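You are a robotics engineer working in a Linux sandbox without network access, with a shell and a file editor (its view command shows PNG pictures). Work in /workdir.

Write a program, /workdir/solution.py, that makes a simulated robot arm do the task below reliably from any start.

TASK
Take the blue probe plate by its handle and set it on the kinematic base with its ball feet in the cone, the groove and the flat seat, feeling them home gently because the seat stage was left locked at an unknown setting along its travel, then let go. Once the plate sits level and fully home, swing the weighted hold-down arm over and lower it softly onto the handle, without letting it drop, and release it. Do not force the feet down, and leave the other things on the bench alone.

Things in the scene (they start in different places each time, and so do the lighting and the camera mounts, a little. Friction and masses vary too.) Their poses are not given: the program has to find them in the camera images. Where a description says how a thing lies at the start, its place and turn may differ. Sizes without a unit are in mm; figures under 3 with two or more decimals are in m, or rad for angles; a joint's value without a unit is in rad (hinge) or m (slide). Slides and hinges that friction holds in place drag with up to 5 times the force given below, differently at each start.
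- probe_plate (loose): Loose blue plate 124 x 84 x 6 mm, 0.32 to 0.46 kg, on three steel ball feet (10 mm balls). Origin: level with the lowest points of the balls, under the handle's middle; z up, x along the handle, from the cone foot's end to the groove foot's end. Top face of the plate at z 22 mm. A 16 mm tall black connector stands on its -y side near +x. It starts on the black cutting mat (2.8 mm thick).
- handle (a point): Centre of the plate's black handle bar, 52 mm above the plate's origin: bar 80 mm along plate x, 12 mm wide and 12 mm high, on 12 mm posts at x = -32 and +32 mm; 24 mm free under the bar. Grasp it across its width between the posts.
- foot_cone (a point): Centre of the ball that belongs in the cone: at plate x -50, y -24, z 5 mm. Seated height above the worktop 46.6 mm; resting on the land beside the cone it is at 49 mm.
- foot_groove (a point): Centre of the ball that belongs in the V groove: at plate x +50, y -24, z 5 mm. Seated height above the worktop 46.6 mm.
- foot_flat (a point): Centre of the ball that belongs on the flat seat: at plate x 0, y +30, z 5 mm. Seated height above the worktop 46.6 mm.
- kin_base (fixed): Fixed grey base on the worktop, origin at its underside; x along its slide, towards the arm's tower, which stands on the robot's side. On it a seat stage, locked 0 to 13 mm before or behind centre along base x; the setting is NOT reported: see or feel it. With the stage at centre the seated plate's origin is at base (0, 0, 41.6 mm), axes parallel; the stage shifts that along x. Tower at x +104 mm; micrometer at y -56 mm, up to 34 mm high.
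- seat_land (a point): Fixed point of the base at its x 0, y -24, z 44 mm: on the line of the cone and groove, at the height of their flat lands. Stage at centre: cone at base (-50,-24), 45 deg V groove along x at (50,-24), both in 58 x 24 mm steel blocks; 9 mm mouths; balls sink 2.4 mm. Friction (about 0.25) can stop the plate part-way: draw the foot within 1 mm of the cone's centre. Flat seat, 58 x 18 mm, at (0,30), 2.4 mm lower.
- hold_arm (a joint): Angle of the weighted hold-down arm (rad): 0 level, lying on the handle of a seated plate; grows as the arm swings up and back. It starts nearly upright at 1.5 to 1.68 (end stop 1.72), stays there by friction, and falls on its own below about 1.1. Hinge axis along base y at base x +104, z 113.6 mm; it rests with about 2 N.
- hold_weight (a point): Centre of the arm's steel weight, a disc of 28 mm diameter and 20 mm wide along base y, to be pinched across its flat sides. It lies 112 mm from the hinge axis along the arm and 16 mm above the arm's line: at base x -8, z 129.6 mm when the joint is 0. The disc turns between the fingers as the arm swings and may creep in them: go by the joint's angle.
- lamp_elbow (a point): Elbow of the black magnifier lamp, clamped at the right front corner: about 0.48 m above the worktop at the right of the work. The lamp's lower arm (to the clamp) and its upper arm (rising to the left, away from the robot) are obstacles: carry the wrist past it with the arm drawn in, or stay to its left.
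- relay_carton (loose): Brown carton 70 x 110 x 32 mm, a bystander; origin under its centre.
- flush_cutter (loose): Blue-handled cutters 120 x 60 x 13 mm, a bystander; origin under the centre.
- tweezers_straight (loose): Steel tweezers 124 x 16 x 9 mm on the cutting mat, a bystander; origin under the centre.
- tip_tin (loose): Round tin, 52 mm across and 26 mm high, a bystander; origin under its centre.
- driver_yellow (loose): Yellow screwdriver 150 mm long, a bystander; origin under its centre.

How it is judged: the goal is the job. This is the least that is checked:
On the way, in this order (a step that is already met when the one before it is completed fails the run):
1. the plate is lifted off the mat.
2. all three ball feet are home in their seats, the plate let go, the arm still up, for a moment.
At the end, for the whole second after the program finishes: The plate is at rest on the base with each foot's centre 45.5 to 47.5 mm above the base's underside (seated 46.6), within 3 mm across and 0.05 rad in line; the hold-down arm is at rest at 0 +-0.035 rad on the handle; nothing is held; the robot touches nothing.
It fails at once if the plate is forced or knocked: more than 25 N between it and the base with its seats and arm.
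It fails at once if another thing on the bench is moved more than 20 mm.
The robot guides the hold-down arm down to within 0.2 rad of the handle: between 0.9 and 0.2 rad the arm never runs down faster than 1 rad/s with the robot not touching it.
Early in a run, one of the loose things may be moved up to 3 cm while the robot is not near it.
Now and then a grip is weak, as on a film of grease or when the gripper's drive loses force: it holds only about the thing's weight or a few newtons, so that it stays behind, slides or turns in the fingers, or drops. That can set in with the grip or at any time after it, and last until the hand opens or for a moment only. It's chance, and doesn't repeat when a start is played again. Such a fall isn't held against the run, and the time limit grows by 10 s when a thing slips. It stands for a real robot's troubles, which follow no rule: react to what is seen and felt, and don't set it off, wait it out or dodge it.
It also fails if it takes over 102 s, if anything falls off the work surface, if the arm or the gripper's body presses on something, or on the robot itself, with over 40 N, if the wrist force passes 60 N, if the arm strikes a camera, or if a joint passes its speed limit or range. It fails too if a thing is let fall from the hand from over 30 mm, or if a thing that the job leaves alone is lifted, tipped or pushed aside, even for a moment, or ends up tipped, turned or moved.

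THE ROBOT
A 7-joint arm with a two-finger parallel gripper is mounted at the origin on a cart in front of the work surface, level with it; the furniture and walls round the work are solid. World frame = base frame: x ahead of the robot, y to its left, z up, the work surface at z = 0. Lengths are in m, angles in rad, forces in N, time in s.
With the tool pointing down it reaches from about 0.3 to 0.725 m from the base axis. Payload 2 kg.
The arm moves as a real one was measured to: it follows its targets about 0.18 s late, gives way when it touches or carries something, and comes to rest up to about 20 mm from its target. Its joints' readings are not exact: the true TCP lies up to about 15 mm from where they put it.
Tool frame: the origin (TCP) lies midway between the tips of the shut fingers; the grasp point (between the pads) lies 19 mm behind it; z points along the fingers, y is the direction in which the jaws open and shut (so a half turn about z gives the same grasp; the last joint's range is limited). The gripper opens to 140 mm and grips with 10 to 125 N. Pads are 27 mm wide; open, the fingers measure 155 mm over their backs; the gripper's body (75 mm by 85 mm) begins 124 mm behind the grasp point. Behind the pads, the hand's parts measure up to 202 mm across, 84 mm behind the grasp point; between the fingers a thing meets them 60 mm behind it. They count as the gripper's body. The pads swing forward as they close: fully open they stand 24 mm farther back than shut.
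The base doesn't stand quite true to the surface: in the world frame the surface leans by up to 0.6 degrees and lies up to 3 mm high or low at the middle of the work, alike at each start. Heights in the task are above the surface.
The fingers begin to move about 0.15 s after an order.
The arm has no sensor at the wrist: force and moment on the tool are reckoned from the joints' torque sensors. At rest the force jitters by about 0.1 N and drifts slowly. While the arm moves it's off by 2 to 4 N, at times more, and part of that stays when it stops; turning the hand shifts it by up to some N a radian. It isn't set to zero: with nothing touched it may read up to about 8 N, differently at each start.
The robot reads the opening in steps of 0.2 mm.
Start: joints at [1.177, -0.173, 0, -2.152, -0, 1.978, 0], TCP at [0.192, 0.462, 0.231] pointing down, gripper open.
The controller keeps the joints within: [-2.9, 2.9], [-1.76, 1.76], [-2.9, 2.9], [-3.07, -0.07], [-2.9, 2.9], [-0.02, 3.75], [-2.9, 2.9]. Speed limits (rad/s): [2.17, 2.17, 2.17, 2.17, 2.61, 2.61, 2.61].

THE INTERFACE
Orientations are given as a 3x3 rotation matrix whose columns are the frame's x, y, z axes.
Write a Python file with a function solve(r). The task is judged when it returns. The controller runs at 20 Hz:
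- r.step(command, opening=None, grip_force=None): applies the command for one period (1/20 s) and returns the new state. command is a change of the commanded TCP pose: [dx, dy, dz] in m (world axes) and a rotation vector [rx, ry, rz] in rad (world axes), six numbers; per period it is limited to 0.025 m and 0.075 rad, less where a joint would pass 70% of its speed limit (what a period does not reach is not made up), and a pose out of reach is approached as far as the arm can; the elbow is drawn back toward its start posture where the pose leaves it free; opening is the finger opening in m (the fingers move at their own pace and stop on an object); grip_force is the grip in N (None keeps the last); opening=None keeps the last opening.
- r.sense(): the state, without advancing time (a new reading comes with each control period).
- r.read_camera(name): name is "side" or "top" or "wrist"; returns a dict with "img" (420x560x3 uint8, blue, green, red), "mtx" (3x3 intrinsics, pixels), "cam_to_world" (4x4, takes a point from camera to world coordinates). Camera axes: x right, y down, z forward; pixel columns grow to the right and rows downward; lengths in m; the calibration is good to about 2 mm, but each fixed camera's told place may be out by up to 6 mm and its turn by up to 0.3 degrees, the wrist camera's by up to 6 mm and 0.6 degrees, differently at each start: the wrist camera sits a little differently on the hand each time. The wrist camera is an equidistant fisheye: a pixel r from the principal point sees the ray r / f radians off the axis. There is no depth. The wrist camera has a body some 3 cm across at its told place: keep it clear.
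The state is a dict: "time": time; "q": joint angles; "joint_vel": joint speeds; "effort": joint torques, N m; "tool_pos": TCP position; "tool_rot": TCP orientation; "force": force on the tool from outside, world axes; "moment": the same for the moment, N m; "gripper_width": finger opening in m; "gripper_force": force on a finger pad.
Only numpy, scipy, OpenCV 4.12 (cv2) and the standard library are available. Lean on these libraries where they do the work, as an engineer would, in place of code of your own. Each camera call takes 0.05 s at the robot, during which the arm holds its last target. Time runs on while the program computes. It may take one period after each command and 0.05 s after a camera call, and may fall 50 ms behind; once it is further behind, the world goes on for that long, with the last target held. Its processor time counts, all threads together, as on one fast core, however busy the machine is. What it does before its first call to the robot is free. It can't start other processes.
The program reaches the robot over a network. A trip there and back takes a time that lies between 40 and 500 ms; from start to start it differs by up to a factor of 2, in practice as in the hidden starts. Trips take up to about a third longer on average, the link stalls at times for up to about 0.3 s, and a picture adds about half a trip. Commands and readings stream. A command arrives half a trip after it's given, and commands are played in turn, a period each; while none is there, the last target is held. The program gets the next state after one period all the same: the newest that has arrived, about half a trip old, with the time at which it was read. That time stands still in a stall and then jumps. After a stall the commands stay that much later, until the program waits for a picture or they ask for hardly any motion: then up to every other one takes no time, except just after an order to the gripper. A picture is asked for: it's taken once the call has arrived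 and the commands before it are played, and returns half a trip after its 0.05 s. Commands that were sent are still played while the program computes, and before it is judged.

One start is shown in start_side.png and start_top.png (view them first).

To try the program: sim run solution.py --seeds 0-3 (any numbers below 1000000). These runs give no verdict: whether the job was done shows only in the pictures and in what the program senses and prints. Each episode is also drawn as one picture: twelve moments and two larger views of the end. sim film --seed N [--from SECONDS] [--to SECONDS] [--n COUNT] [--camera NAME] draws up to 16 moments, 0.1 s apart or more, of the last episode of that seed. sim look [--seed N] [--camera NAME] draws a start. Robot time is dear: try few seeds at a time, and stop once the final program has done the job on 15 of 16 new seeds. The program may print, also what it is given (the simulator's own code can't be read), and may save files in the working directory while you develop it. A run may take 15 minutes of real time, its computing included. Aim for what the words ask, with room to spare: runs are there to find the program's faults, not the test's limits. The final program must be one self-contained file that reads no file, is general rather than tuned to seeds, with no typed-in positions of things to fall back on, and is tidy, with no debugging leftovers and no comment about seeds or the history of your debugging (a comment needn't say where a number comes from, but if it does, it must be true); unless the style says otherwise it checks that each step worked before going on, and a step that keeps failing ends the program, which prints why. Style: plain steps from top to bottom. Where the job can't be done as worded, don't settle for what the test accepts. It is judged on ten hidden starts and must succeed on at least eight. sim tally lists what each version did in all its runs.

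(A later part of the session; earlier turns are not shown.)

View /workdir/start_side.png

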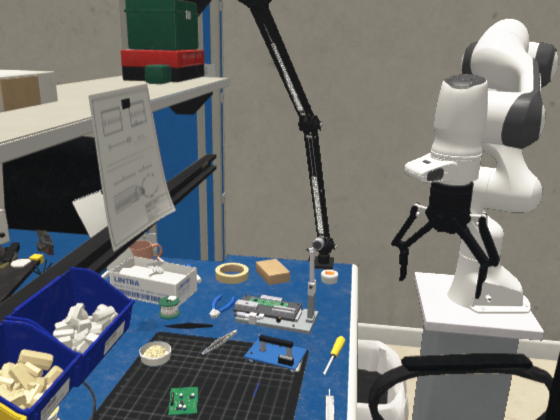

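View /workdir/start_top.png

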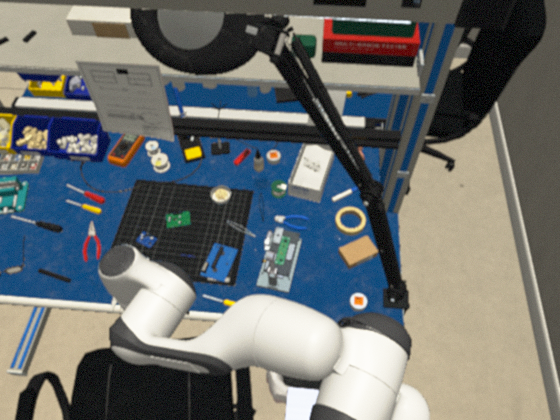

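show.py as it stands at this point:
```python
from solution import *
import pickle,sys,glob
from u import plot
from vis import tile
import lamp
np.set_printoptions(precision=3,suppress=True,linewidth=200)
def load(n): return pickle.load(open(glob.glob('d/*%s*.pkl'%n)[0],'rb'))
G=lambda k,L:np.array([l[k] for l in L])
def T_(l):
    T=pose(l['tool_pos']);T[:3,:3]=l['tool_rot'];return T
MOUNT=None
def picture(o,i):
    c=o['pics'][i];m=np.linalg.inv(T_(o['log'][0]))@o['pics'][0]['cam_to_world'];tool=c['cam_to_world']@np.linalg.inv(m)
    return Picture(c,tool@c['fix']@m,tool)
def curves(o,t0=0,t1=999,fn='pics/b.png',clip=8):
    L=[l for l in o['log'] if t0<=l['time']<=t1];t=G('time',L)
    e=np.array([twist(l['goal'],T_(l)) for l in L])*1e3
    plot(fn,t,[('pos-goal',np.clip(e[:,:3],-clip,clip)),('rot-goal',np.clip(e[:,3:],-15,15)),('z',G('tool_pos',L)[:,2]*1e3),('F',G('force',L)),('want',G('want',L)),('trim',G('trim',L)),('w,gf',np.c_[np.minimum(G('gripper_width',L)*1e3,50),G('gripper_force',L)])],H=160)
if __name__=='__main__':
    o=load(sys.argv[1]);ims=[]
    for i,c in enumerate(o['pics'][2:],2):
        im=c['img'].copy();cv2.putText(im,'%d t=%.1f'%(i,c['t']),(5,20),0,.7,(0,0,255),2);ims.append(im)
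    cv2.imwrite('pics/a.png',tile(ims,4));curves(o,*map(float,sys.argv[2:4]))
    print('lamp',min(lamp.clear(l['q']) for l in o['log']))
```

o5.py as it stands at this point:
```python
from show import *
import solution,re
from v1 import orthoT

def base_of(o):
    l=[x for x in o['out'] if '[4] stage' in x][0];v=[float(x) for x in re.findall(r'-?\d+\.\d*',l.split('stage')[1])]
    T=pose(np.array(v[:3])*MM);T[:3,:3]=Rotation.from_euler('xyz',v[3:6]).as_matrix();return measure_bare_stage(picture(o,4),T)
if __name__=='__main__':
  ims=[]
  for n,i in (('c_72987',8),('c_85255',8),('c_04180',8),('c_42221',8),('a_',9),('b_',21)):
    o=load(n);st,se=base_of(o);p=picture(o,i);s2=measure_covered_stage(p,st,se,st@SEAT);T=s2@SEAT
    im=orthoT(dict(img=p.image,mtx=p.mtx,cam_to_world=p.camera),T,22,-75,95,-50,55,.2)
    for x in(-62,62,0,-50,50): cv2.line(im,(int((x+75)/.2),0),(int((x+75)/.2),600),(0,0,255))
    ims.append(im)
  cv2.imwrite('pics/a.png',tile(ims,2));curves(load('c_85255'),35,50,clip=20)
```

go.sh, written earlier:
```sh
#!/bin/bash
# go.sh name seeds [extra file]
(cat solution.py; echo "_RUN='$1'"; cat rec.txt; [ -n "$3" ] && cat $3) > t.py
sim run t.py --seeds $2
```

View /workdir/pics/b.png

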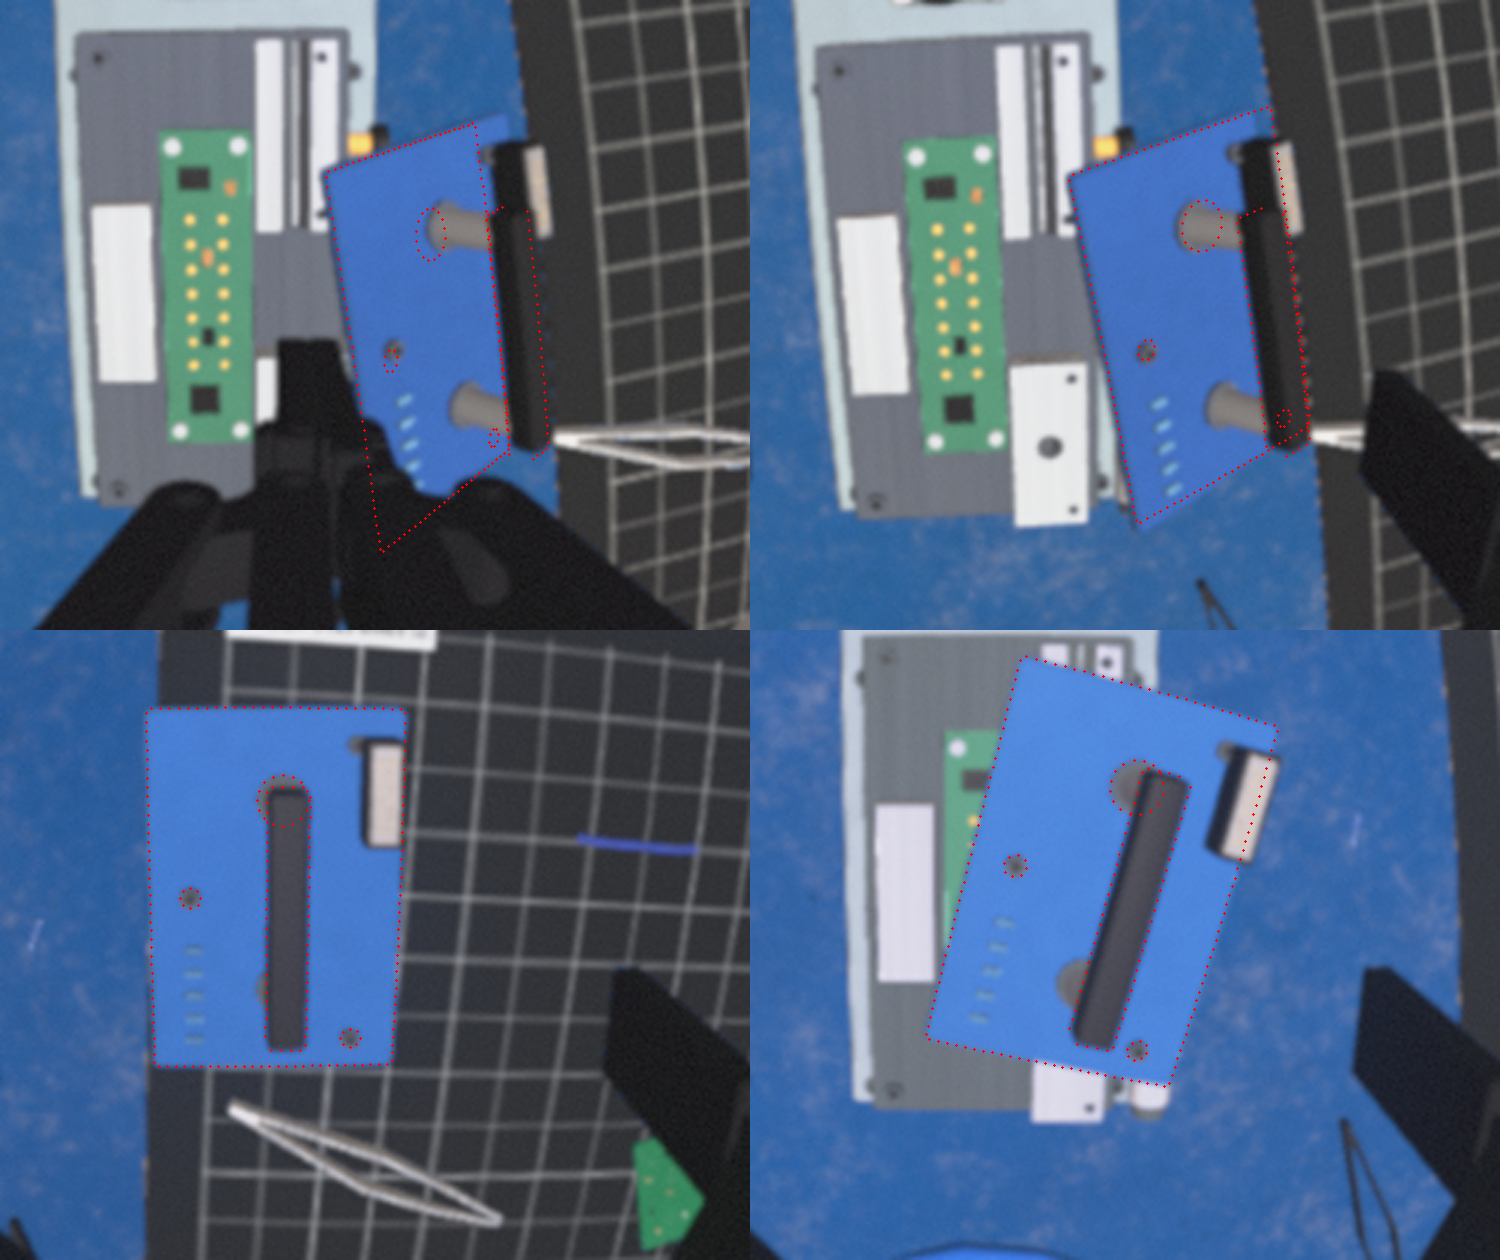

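```bash
cd /workdir && (cat x2.txt; echo "_PLANS={0.172:dict(arm=40),0.235:dict(carry=85),0.196:dict()}") > x3.txt; ./go.sh g 2,4 x3.txt
```

```text
seed 2: ran (86.81 s, 1.91 s of it while the program computed)
  peaks (forces smoothed over 0.04 s; joint_speed as a share of its limit): {'wrist_N': 14.01, 'joint_speed': 0.62}
  printed:
    8.4 [4] PLAN {'carry': 85}
    18.2 [6] DROP
    20.0 [7] The plate slipped out of the fingers on the way.
    22.8 [8] The plate is not home yet; taking it again.
    33.2 [10] The plate slid in the fingers; setting it down for a new grip.
    39.7 [11] The plate is not home yet; taking it again.
    61.8 [15] The plate is home, to within 0.3 mm.
    85.4 [18] Done: the arm rests on the handle and the feet are home to within 0.3 mm.
    saved g_72987
seed 4: ran (81.35 s, 0.65 s of it while the program computed)
  peaks (forces smoothed over 0.04 s; joint_speed as a share of its limit): {'wrist_N': 10.49, 'joint_speed': 0.48}
  printed:
    8.0 [4] PLAN {'arm': 40}
    29.5 [8] The plate is home, to within 0.1 mm.
    42.0 [10] DROP ARM
    50.0 [10] The handle was not felt under the arm.
    79.9 [15] Done: the arm rests on the handle and the feet are home to within 0.3 mm.
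    saved g_04180
seed 2 drawn, picture: /workdir/pics/film_25_2.png
seed 4 drawn, picture: /workdir/pics/film_25_4.png
2 run
```

View /workdir/pics/film_25_2.png

```bash
cd /workdir && python show.py g_04180 38 82 && cp pics/a.png pics/a4.png && cp pics/b.png pics/b4.png && python show.py g_72987 20 62
```

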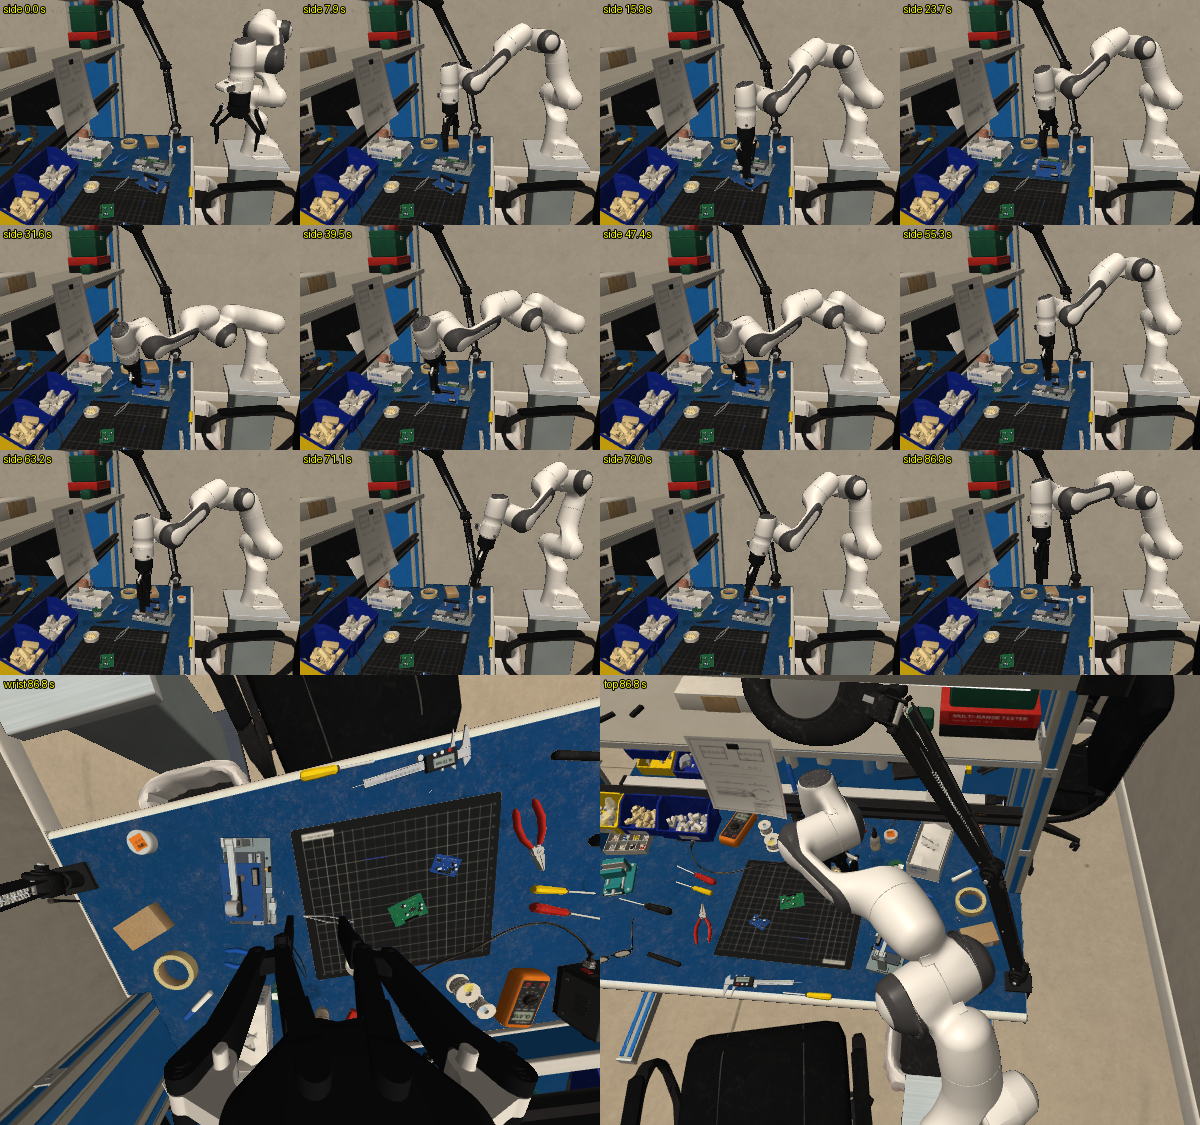

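```text
lamp 0.034636031998270075
lamp 0.05745833145743527
```

View /workdir/pics/a.png

View /workdir/pics/b.png

View /workdir/pics/b4.png

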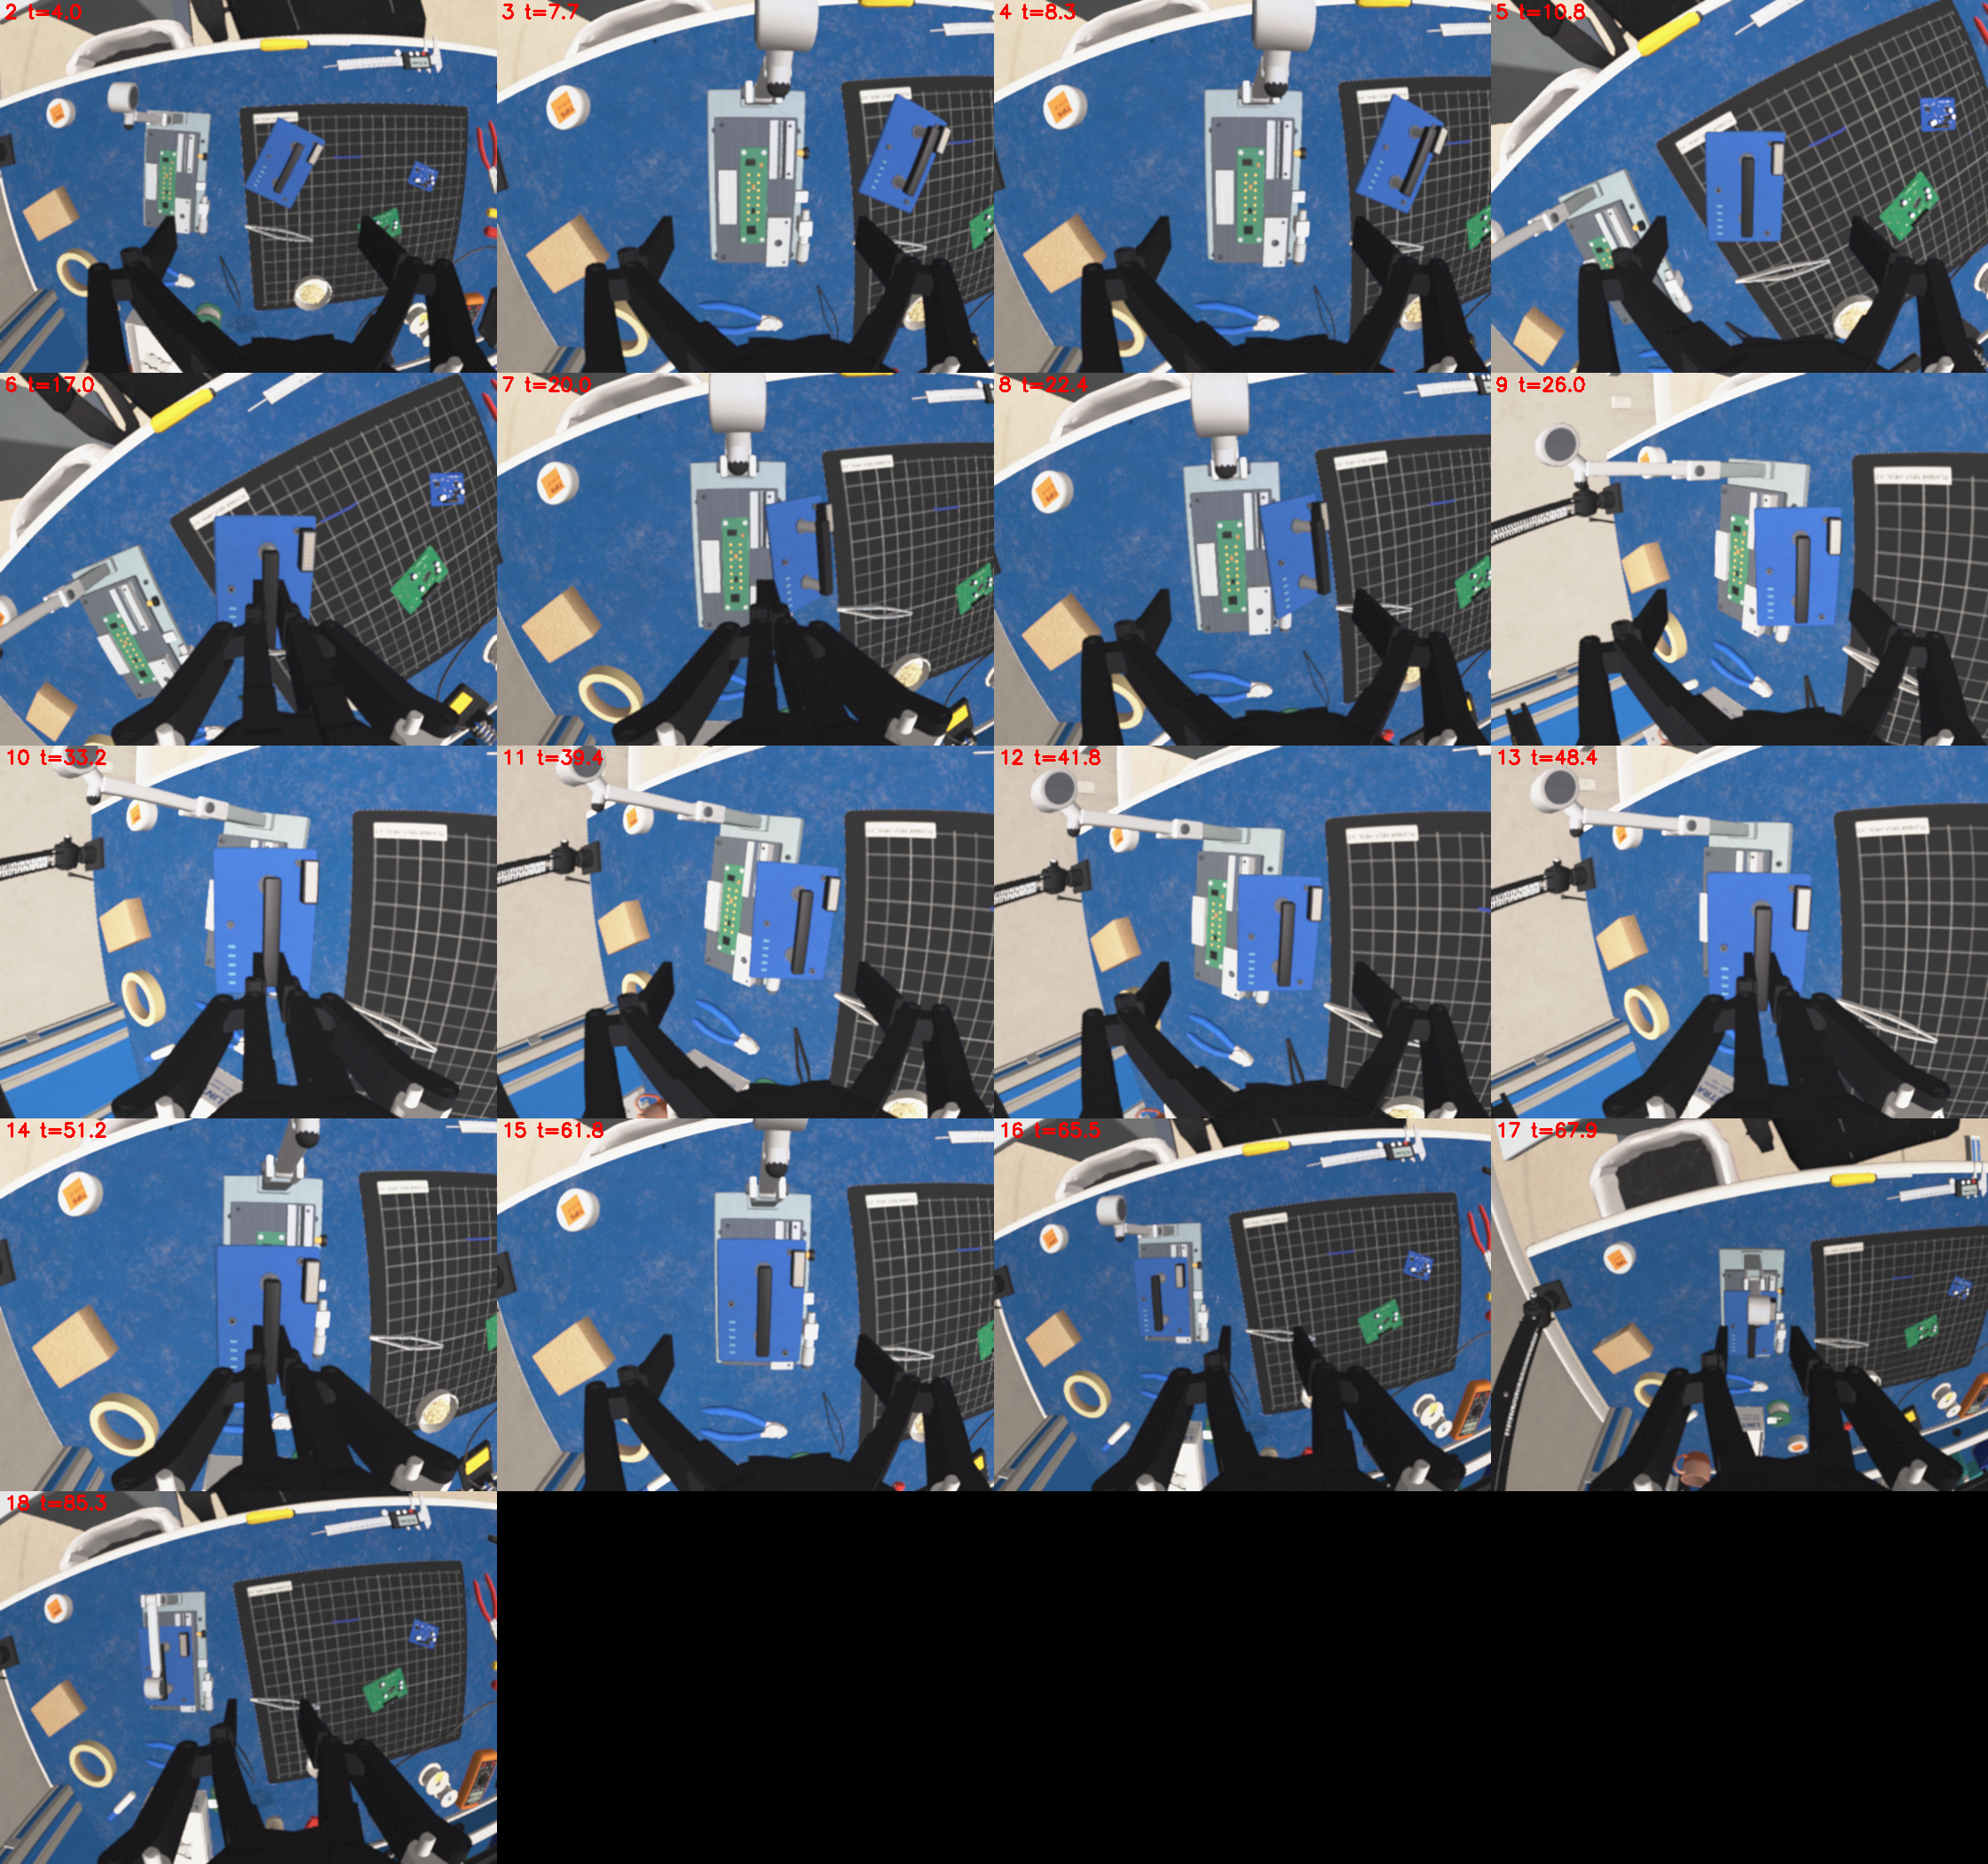

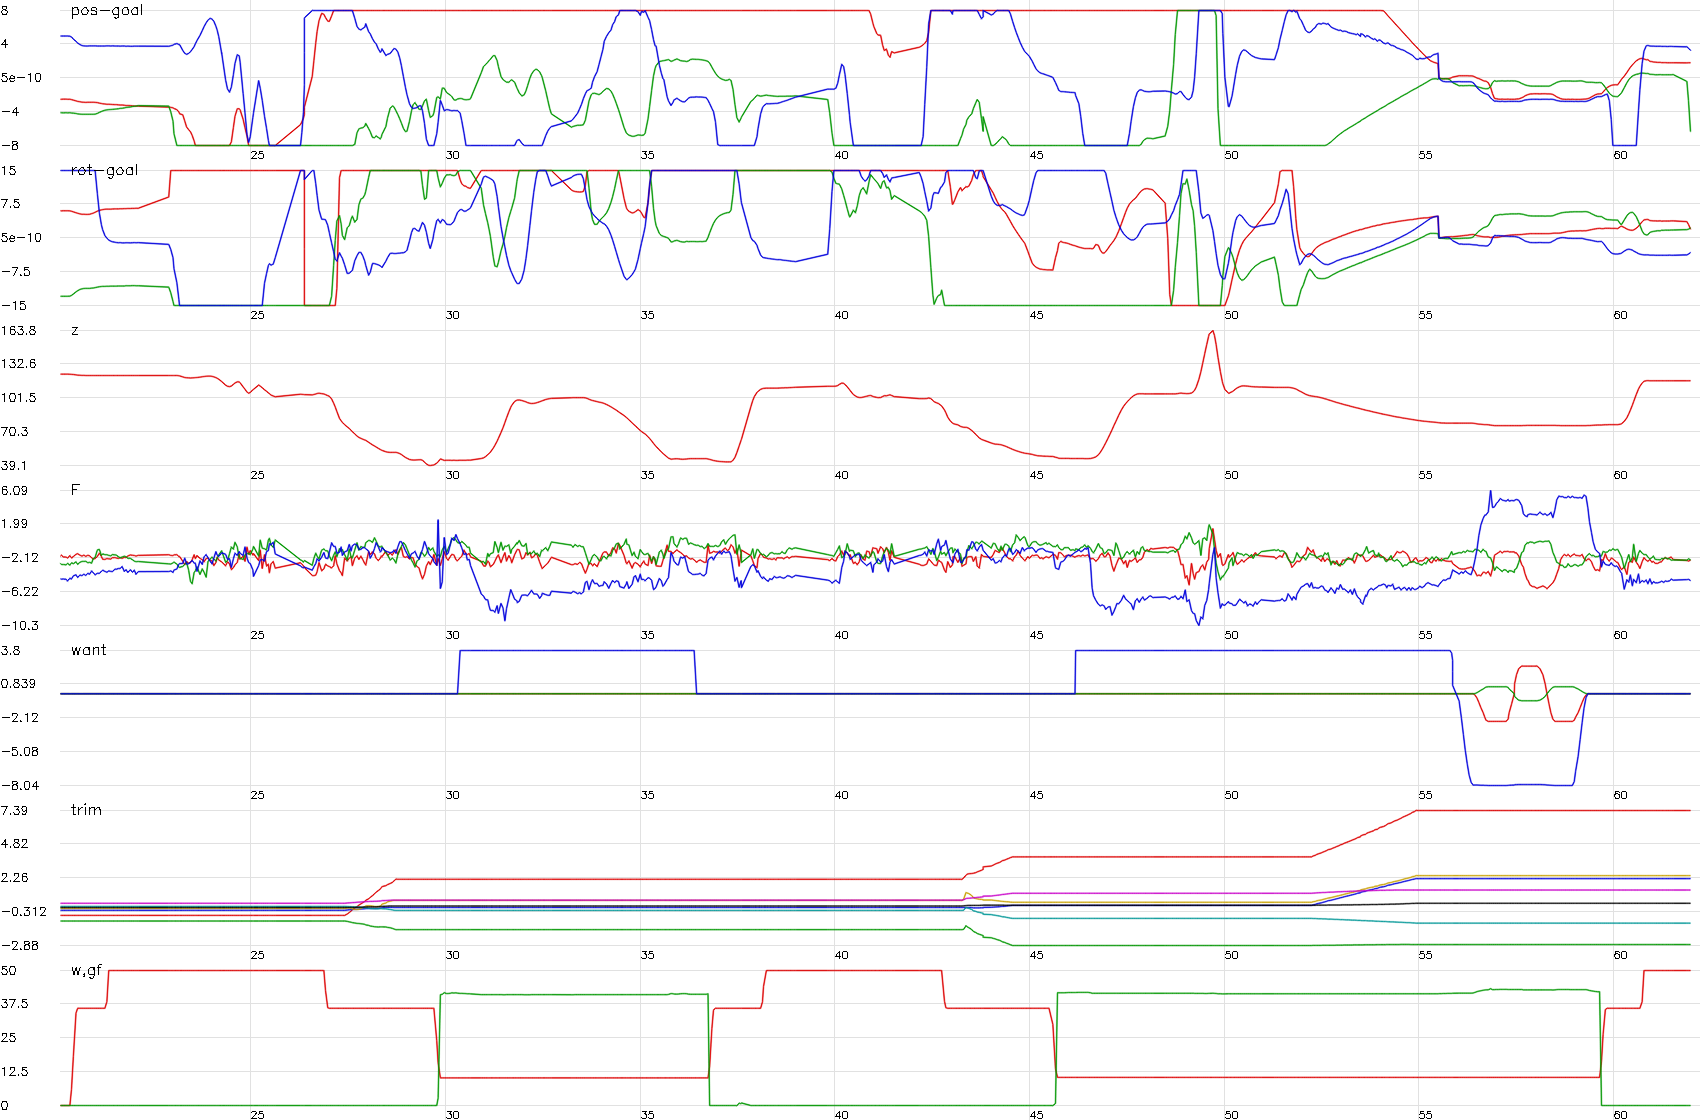

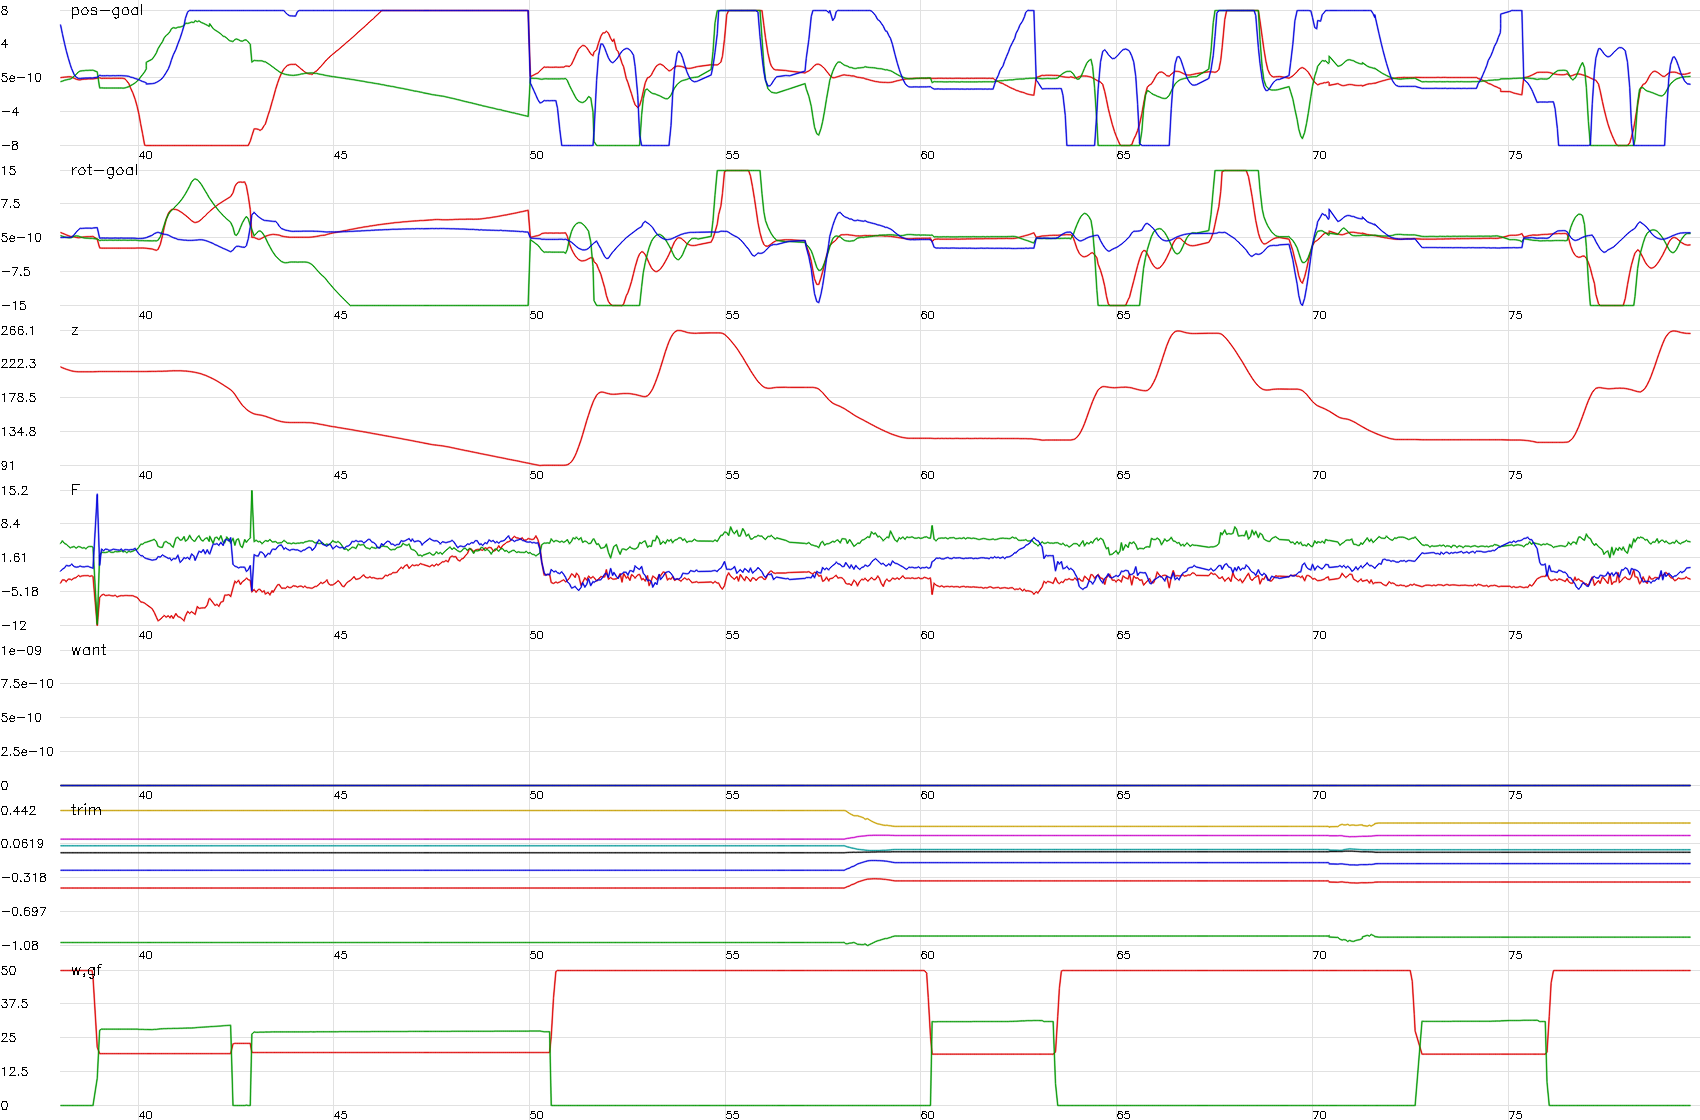

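```bash
cd /workdir && cat > o14.py <<'E'
from o5 import *
def base2(o):
    c=o['pics'][1]
    b=Picture(c,c['cam_to_world']).search(BASE_PATCHES, shift(x=500), 450, np.pi + np.linspace(-0.75, 0.75, 11), 4)
    s,_=measure_bare_stage(picture(o,2),b);return measure_bare_stage(picture(o,4),s)
if __name__=='__main__':
  for f in sorted(glob.glob('d/[cefg]_*.pkl')):
    o=pickle.load(open(f,'rb'));st,se=base2(o);r=[]
    for i in range(7,len(o['pics'])):
        p=picture(o,i);l=to_local(st,p.tool[:3,3])
        if l[1]<-120 and l[2]>230:
            s,e=measure_seating(p,st,se);r.append((i,round(float(measure_hold_arm(p,s@shift(-se))),3),round(float(e),2)))
    print(f,r)
  o=load('g_72987');L=o['log']
  for l in L[::6]:
    if 22<l['time']<31 or 48<l['time']<52: print(round(l['time'],1),np.array(l['q']).round(2),(twist(l['goal'],T_(l))*1e3).round(0),(l['cmd']*1e3).round(0))
E
python o14.py; python -c "
from show import *
o=load('g_04180')
for l in o['log'][::3]:
    if 60.5<l['time']<63.6 or 73<l['time']<76.2: print(round(l['time'],2),(np.array(l['tool_pos'])*1e3).round(1),(l['goal'][:3,3]*1e3).round(1),np.array(l['force']).round(1))
"
```

```text
d/c_04180.pkl []
d/c_42221.pkl [(13, 1.56, 0.28), (15, -0.008, 0.19)]
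d/c_72987.pkl [(9, 1.616, 0.11), (11, -0.008, 0.31)]
d/c_85255.pkl [(9, 1.568, 0.21), (11, -0.0, 0.25)]
d/e_04180.pkl [(9, 1.56, 0.23), (11, 0.088, 0.27)]
d/e_72987.pkl [(15, 1.624, 0.21), (17, 0.008, 0.27)]
d/e_85255.pkl [(9, 1.568, 0.17), (11, -0.008, 0.3)]
d/f_19268.pkl [(9, 1.648, 0.29), (11, -0.0, 0.33)]
d/f_20323.pkl [(11, 1.6, 0.27), (13, -0.008, 0.38), (15, 1.488, 0.21), (17, -0.008, 0.4)]
d/f_44978.pkl [(9, 1.656, 0.19), (11, 0.008, 0.33)]
d/f_74820.pkl [(9, 1.664, 0.17), (11, 0.008, 0.35)]
d/f_82872.pkl [(9, 1.536, 0.17), (11, -0.0, 0.29)]
d/f_90384.pkl [(9, 1.52, 0.26), (11, -0.0, 0.51)]
d/f_93055.pkl [(14, 1.56, 0.75), (19, 1.56, 0.58), (21, -0.008, 0.6)]
d/f_96678.pkl [(9, 1.656, 0.23), (11, -0.0, 0.4)]
d/g_04180.pkl [(9, 1.56, 0.21), (11, 0.088, 0.13), (13, 0.072, 0.31), (15, 0.032, 0.29)]
d/g_72987.pkl [(16, 1.624, 0.18), (18, 0.008, 0.34)]
22.9 [ 0.45  0.23 -0.02 -1.94  0.01  2.21  0.72] [ -3.  -3.   4.   9. -11.  -1.] [ 0.  1. -0. -7.  9.  1.]
23.2 [ 0.45  0.23 -0.02 -1.94  0.01  2.21  0.72] [ -4. -13.   4. 109. -28. -18.] [  0.   2.  -0. -26.   4.   4.]
23.5 [ 0.48  0.29 -0.01 -1.85 -0.07  2.12  0.78] [ -7. -29.   3. 221. -36. -39.] [  0.   4.  -0. -37.   6.   6.]
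23.8 [ 0.58  0.44 -0.01 -1.62 -0.21  1.89  0.9 ] [-13. -31.   6. 261. -37. -44.] [  0.   3.  -0. -29.   8.  11.]
24.1 [ 0.7   0.68 -0.03 -1.27 -0.31  1.61  0.93] [-15. -27.   6. 240. -27. -36.] [ -0.   3.  -0. -20.   4.   4.]
24.4 [ 0.77  0.9  -0.07 -0.94 -0.35  1.4   0.92] [-10. -21.  -1. 193. -28. -39.] [-0.  3. -1. -9.  1. -1.]
24.7 [ 0.81  1.08 -0.18 -0.65 -0.31  1.25  0.86] [ -4. -27.   3. 121. -22. -45.] [-2. -1. -1.  3.  1. -1.]
25.0 [ 0.86  1.21 -0.3  -0.48 -0.21  1.18  0.83] [ -9. -17.  -7.  98. -32. -42.] [  2.  -7.  21. -25.  -6. -21.]
25.3 [ 0.85  1.31 -0.34 -0.29 -0.2   1.09  0.79] [-11. -16.  -3.  84. -38. -15.] [-10.   8.  -4.  -5.  48.   9.]
25.6 [ 0.85  1.32 -0.36 -0.29 -0.18  1.1   0.78] [-10. -20. -10.  74. -22.  -6.] [ 0. -4.  2. -8. 11.  7.]
26.4 [ 0.83  1.39 -0.4  -0.17 -0.18  1.06  0.75] [ -4. -26.   3.  -2. -34.  15.] [ -3.   2.  -3.  27. -13.  19.]
26.7 [ 0.81  1.4  -0.4  -0.13 -0.16  1.06  0.73] [  7. -31.  27. -89. -32.   6.] [-1. -0. -0. 14. -1.  5.]
27.1 [ 0.79  1.4  -0.38 -0.12 -0.14  1.07  0.73] [  7. -23.  27. -53. -13.  -1.] [  5.  -1.  -5.   4. -17.  15.]
27.3 [ 0.75  1.42 -0.34 -0.11 -0.11  1.13  0.73] [ 21. -11.  12.  26.   1.  -5.] [-1. -3. -1.  1.  2.  9.]
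27.7 [ 0.74  1.43 -0.33 -0.1  -0.11  1.14  0.73] [24. -8.  7. 32.  4. -5.] [ 3.  1. -1. -3. -0. 15.]
27.9 [ 0.74  1.44 -0.32 -0.1  -0.12  1.15  0.73] [24. -5.  6. 36. 10. -6.] [ 1.  1. -0.  5. -2. 10.]
28.3 [ 0.73  1.46 -0.32 -0.1  -0.13  1.15  0.72] [24. -7.  3. 26. 20. -6.] [ 0. -0. -1. -4. -4. -3.]
28.6 [ 0.73  1.46 -0.32 -0.09 -0.13  1.15  0.72] [24. -4.  3. 29. 21. -3.] [ 0.  1.  0.  5. -2. 10.]
28.9 [ 0.73  1.47 -0.31 -0.09 -0.14  1.15  0.72] [25. -5.  1. 22. 20. -3.] [-0. -1. -0. -6. -1. -5.]
29.2 [ 0.73  1.48 -0.3  -0.09 -0.14  1.16  0.72] [26. -3. -4. 27. 19.  2.] [-1. -2. -1. -6.  5. 12.]
29.4 [ 0.73  1.47 -0.3  -0.11 -0.15  1.18  0.72] [31. -3. -5. 29.  9.  3.] [-1. -1. -0.  3.  3. -8.]
29.8 [ 0.74  1.45 -0.28 -0.15 -0.17  1.2   0.72] [31. -2. -7. 24. 15.  4.] [ 2.  1.  0. -2. -1.  4.]
30.1 [ 0.74  1.46 -0.28 -0.12 -0.17  1.18  0.72] [29. -2. -4. 26. 14.  3.] [-1. -0. -0. -1.  0.  1.]
30.4 [ 0.75  1.44 -0.28 -0.16 -0.18  1.19  0.72] [29. -2. -4. 13. 17.  6.] [  4.  -1.   7.  -1. -11.   0.]
30.6 [ 0.75  1.43 -0.27 -0.18 -0.19  1.2   0.72] [ 29.  -2. -17.  11.  20.   7.] [-1. -0.  3. -0. -4. -8.]
31.0 [ 0.75  1.44 -0.27 -0.17 -0.19  1.2   0.72] [ 32.   1. -37.  20.   7.  14.] [-2. -1.  5. -4.  5. -4.]
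48.1 [ 0.82  1.02 -0.24 -0.78 -0.23  1.37  0.84] [ 10.  -7.  -2.  11. -24.   3.] [ 0.  0. -0.  0. -0. -0.]
48.7 [ 0.82  1.02 -0.24 -0.78 -0.23  1.37  0.84] [ 10.   2.  -2. -50. -12.   6.] [ 0. -2. -0. 16. -5. -3.]
49.0 [ 0.81  0.99 -0.24 -0.83 -0.23  1.42  0.84] [  17.   27.   -2. -207.   12.   19.] [ 0. -5.  0. 32. -6.  1.]
49.3 [ 0.78  0.82 -0.23 -1.09 -0.22  1.63  0.85] [  43.   46.    3. -299.   -3.   18.] [  0.  -6.   0.  48. -10.  -2.]
49.6 [ 0.67  0.53 -0.21 -1.43 -0.13  1.95  0.76] [  81.   48.   49. -156.  -83.    5.] [ 0. -2.  0. 13. -3. -1.]
49.9 [ 0.55  0.34 -0.19 -1.79 -0.02  2.15  0.62] [ 40. -13.  16. -29. -20.  -8.] [-0. -0. -0. -0. -0. -0.]
50.2 [ 0.53  0.3  -0.17 -1.89 -0.    2.21  0.6 ] [ 18. -15.  -2.  -9.  -4.  -0.] [-0. -0. -0. -0. -0. -0.]
50.5 [ 0.52  0.29 -0.15 -1.89 -0.    2.21  0.6 ] [ 18. -11.   3.  -1.  -9.   4.] [-0. -0. -0. -0. -0. -0.]
50.8 [ 0.5   0.29 -0.14 -1.9  -0.    2.21  0.6 ] [ 18. -11.   2.   2.  -6.   2.] [-0. -0. -0. -0. -0. -0.]
51.4 [ 0.48  0.29 -0.12 -1.9  -0.    2.21  0.6 ] [ 17. -11.   4.  12.  -8.   5.] [  1.  -0.  -1. -13.   8.  -9.]
51.7 [ 0.48  0.29 -0.11 -1.89 -0.    2.21  0.61] [ 16. -12.   8.  23. -21.   7.] [-1.  1. -0.  4.  3. -1.]
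52.0 [ 0.48  0.31 -0.1  -1.87 -0.03  2.18  0.65] [ 15. -10.   7.  -3. -11.  -6.] [ 0. -0. -1.  0.  0.  0.]
60.52 [590.1 170.8 126. ] [590.1 171.3 127.3] [-4.   5.6  1.4]
60.67 [590.  170.8 126. ] [590.1 171.3 127.3] [-4.1  5.5  1.7]
60.83 [590.  170.8 126. ] [590.1 171.3 127.3] [-4.2  5.7  1.7]
60.98 [590.1 170.8 126. ] [590.1 171.3 127.3] [-4.3  5.6  1.7]
61.12 [590.  170.8 126. ] [590.1 171.3 127.3] [-4.2  5.4  1.6]
61.28 [590.1 170.8 126. ] [590.1 171.3 127.3] [-4.3  5.5  1.6]
61.43 [590.1 170.8 126. ] [590.1 171.3 127.3] [-4.3  5.4  1.5]
61.58 [590.1 170.8 126. ] [590.1 171.3 127.3] [-4.5  5.5  1.6]
61.73 [590.1 170.8 126. ] [590.1 171.3 127.3] [-4.2  5.3  1.5]
61.87 [590.  170.8 126. ] [590.2 171.2 126.8] [-4.4  5.3  1.9]
62.01 [590.1 170.8 126. ] [590.6 171.1 125.1] [-4.5  5.5  1.6]
62.17 [590.1 170.8 126. ] [591.  171.1 123.5] [-4.4  5.6  1.8]
62.33 [590.  170.8 126. ] [591.3 171.  121.8] [-4.4  5.8  2.2]
62.48 [590.1 170.8 125.9] [591.6 170.9 120.1] [-4.7  5.2  3.2]
62.63 [590.1 170.8 125.7] [591.9 170.9 118.5] [-4.7  5.2  3.8]
62.77 [590.1 170.8 125.5] [592.1 170.8 116.8] [-5.1  5.   4.6]
62.93 [590.3 170.7 124.9] [590.2 170.7 125.2] [-5.2  4.4  5.2]
63.08 [590.5 170.6 123.9] [590.2 170.7 125.2] [-4.2  4.8  3.9]
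63.23 [590.6 170.7 123.9] [590.2 170.7 125.2] [-3.1  4.8  2. ]
63.37 [590.6 170.7 123.9] [590.2 170.7 125.2] [-3.5  4.6  2.1]
63.52 [590.5 170.9 123.9] [590.2 170.7 125.2] [-3.5  4.5  0.4]
73.14 [590.4 170.7 124.4] [590.4 171.2 125.6] [-4.   4.   2.5]
73.28 [590.4 170.7 124.3] [590.4 171.2 125.6] [-3.8  4.   2.8]
73.42 [590.4 170.7 124.3] [590.4 171.2 125.6] [-3.7  4.   2.8]
73.58 [590.4 170.7 124.3] [590.4 171.2 125.6] [-3.8  4.1  2.6]
73.74 [590.4 170.7 124.3] [590.4 171.2 125.6] [-3.9  4.   2.8]
73.89 [590.4 170.7 124.3] [590.4 171.2 125.6] [-3.9  4.   2.7]
74.03 [590.4 170.7 124.3] [590.4 171.2 125.6] [-3.9  3.8  2.8]
74.18 [590.4 170.7 124.3] [590.4 171.2 125.6] [-4.   3.9  3. ]
74.35 [590.4 170.7 124.3] [590.7 171.1 123.9] [-4.   4.   2.8]
74.48 [590.4 170.7 124.3] [591.1 171.  122.3] [-4.2  3.8  3. ]
74.64 [590.4 170.7 124.3] [591.4 170.9 120.6] [-3.9  4.3  3.1]
74.79 [590.4 170.7 124.3] [591.7 170.9 118.9] [-4.1  3.9  3.8]
74.8 [590.4 170.7 124.3] [591.9 170.8 117.3] [-4.1  3.9  3.9]
75.08 [590.5 170.7 124. ] [592.2 170.8 115.6] [-4.3  4.2  4.7]
75.24 [590.5 170.7 124. ] [592.4 170.7 113.9] [-4.3  4.3  5.1]
75.39 [590.6 170.7 123.6] [590.5 170.7 123.8] [-4.4  3.9  5.5]
75.54 [590.7 170.6 122.9] [590.5 170.7 123.8] [-3.8  4.8  5.3]
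75.62 [590.9 170.6 122.2] [590.5 170.7 123.8] [-3.9  4.7  5. ]
75.83 [591.2 170.6 121. ] [590.5 170.7 123.8] [-2.2  4.2  0.2]
75.98 [591.2 170.6 120.9] [590.5 170.7 123.8] [-1.5  4.5 -2. ]
76.15 [591.  171.2 121. ] [590.5 170.7 123.8] [-2.8  3.7 -1.1]
```

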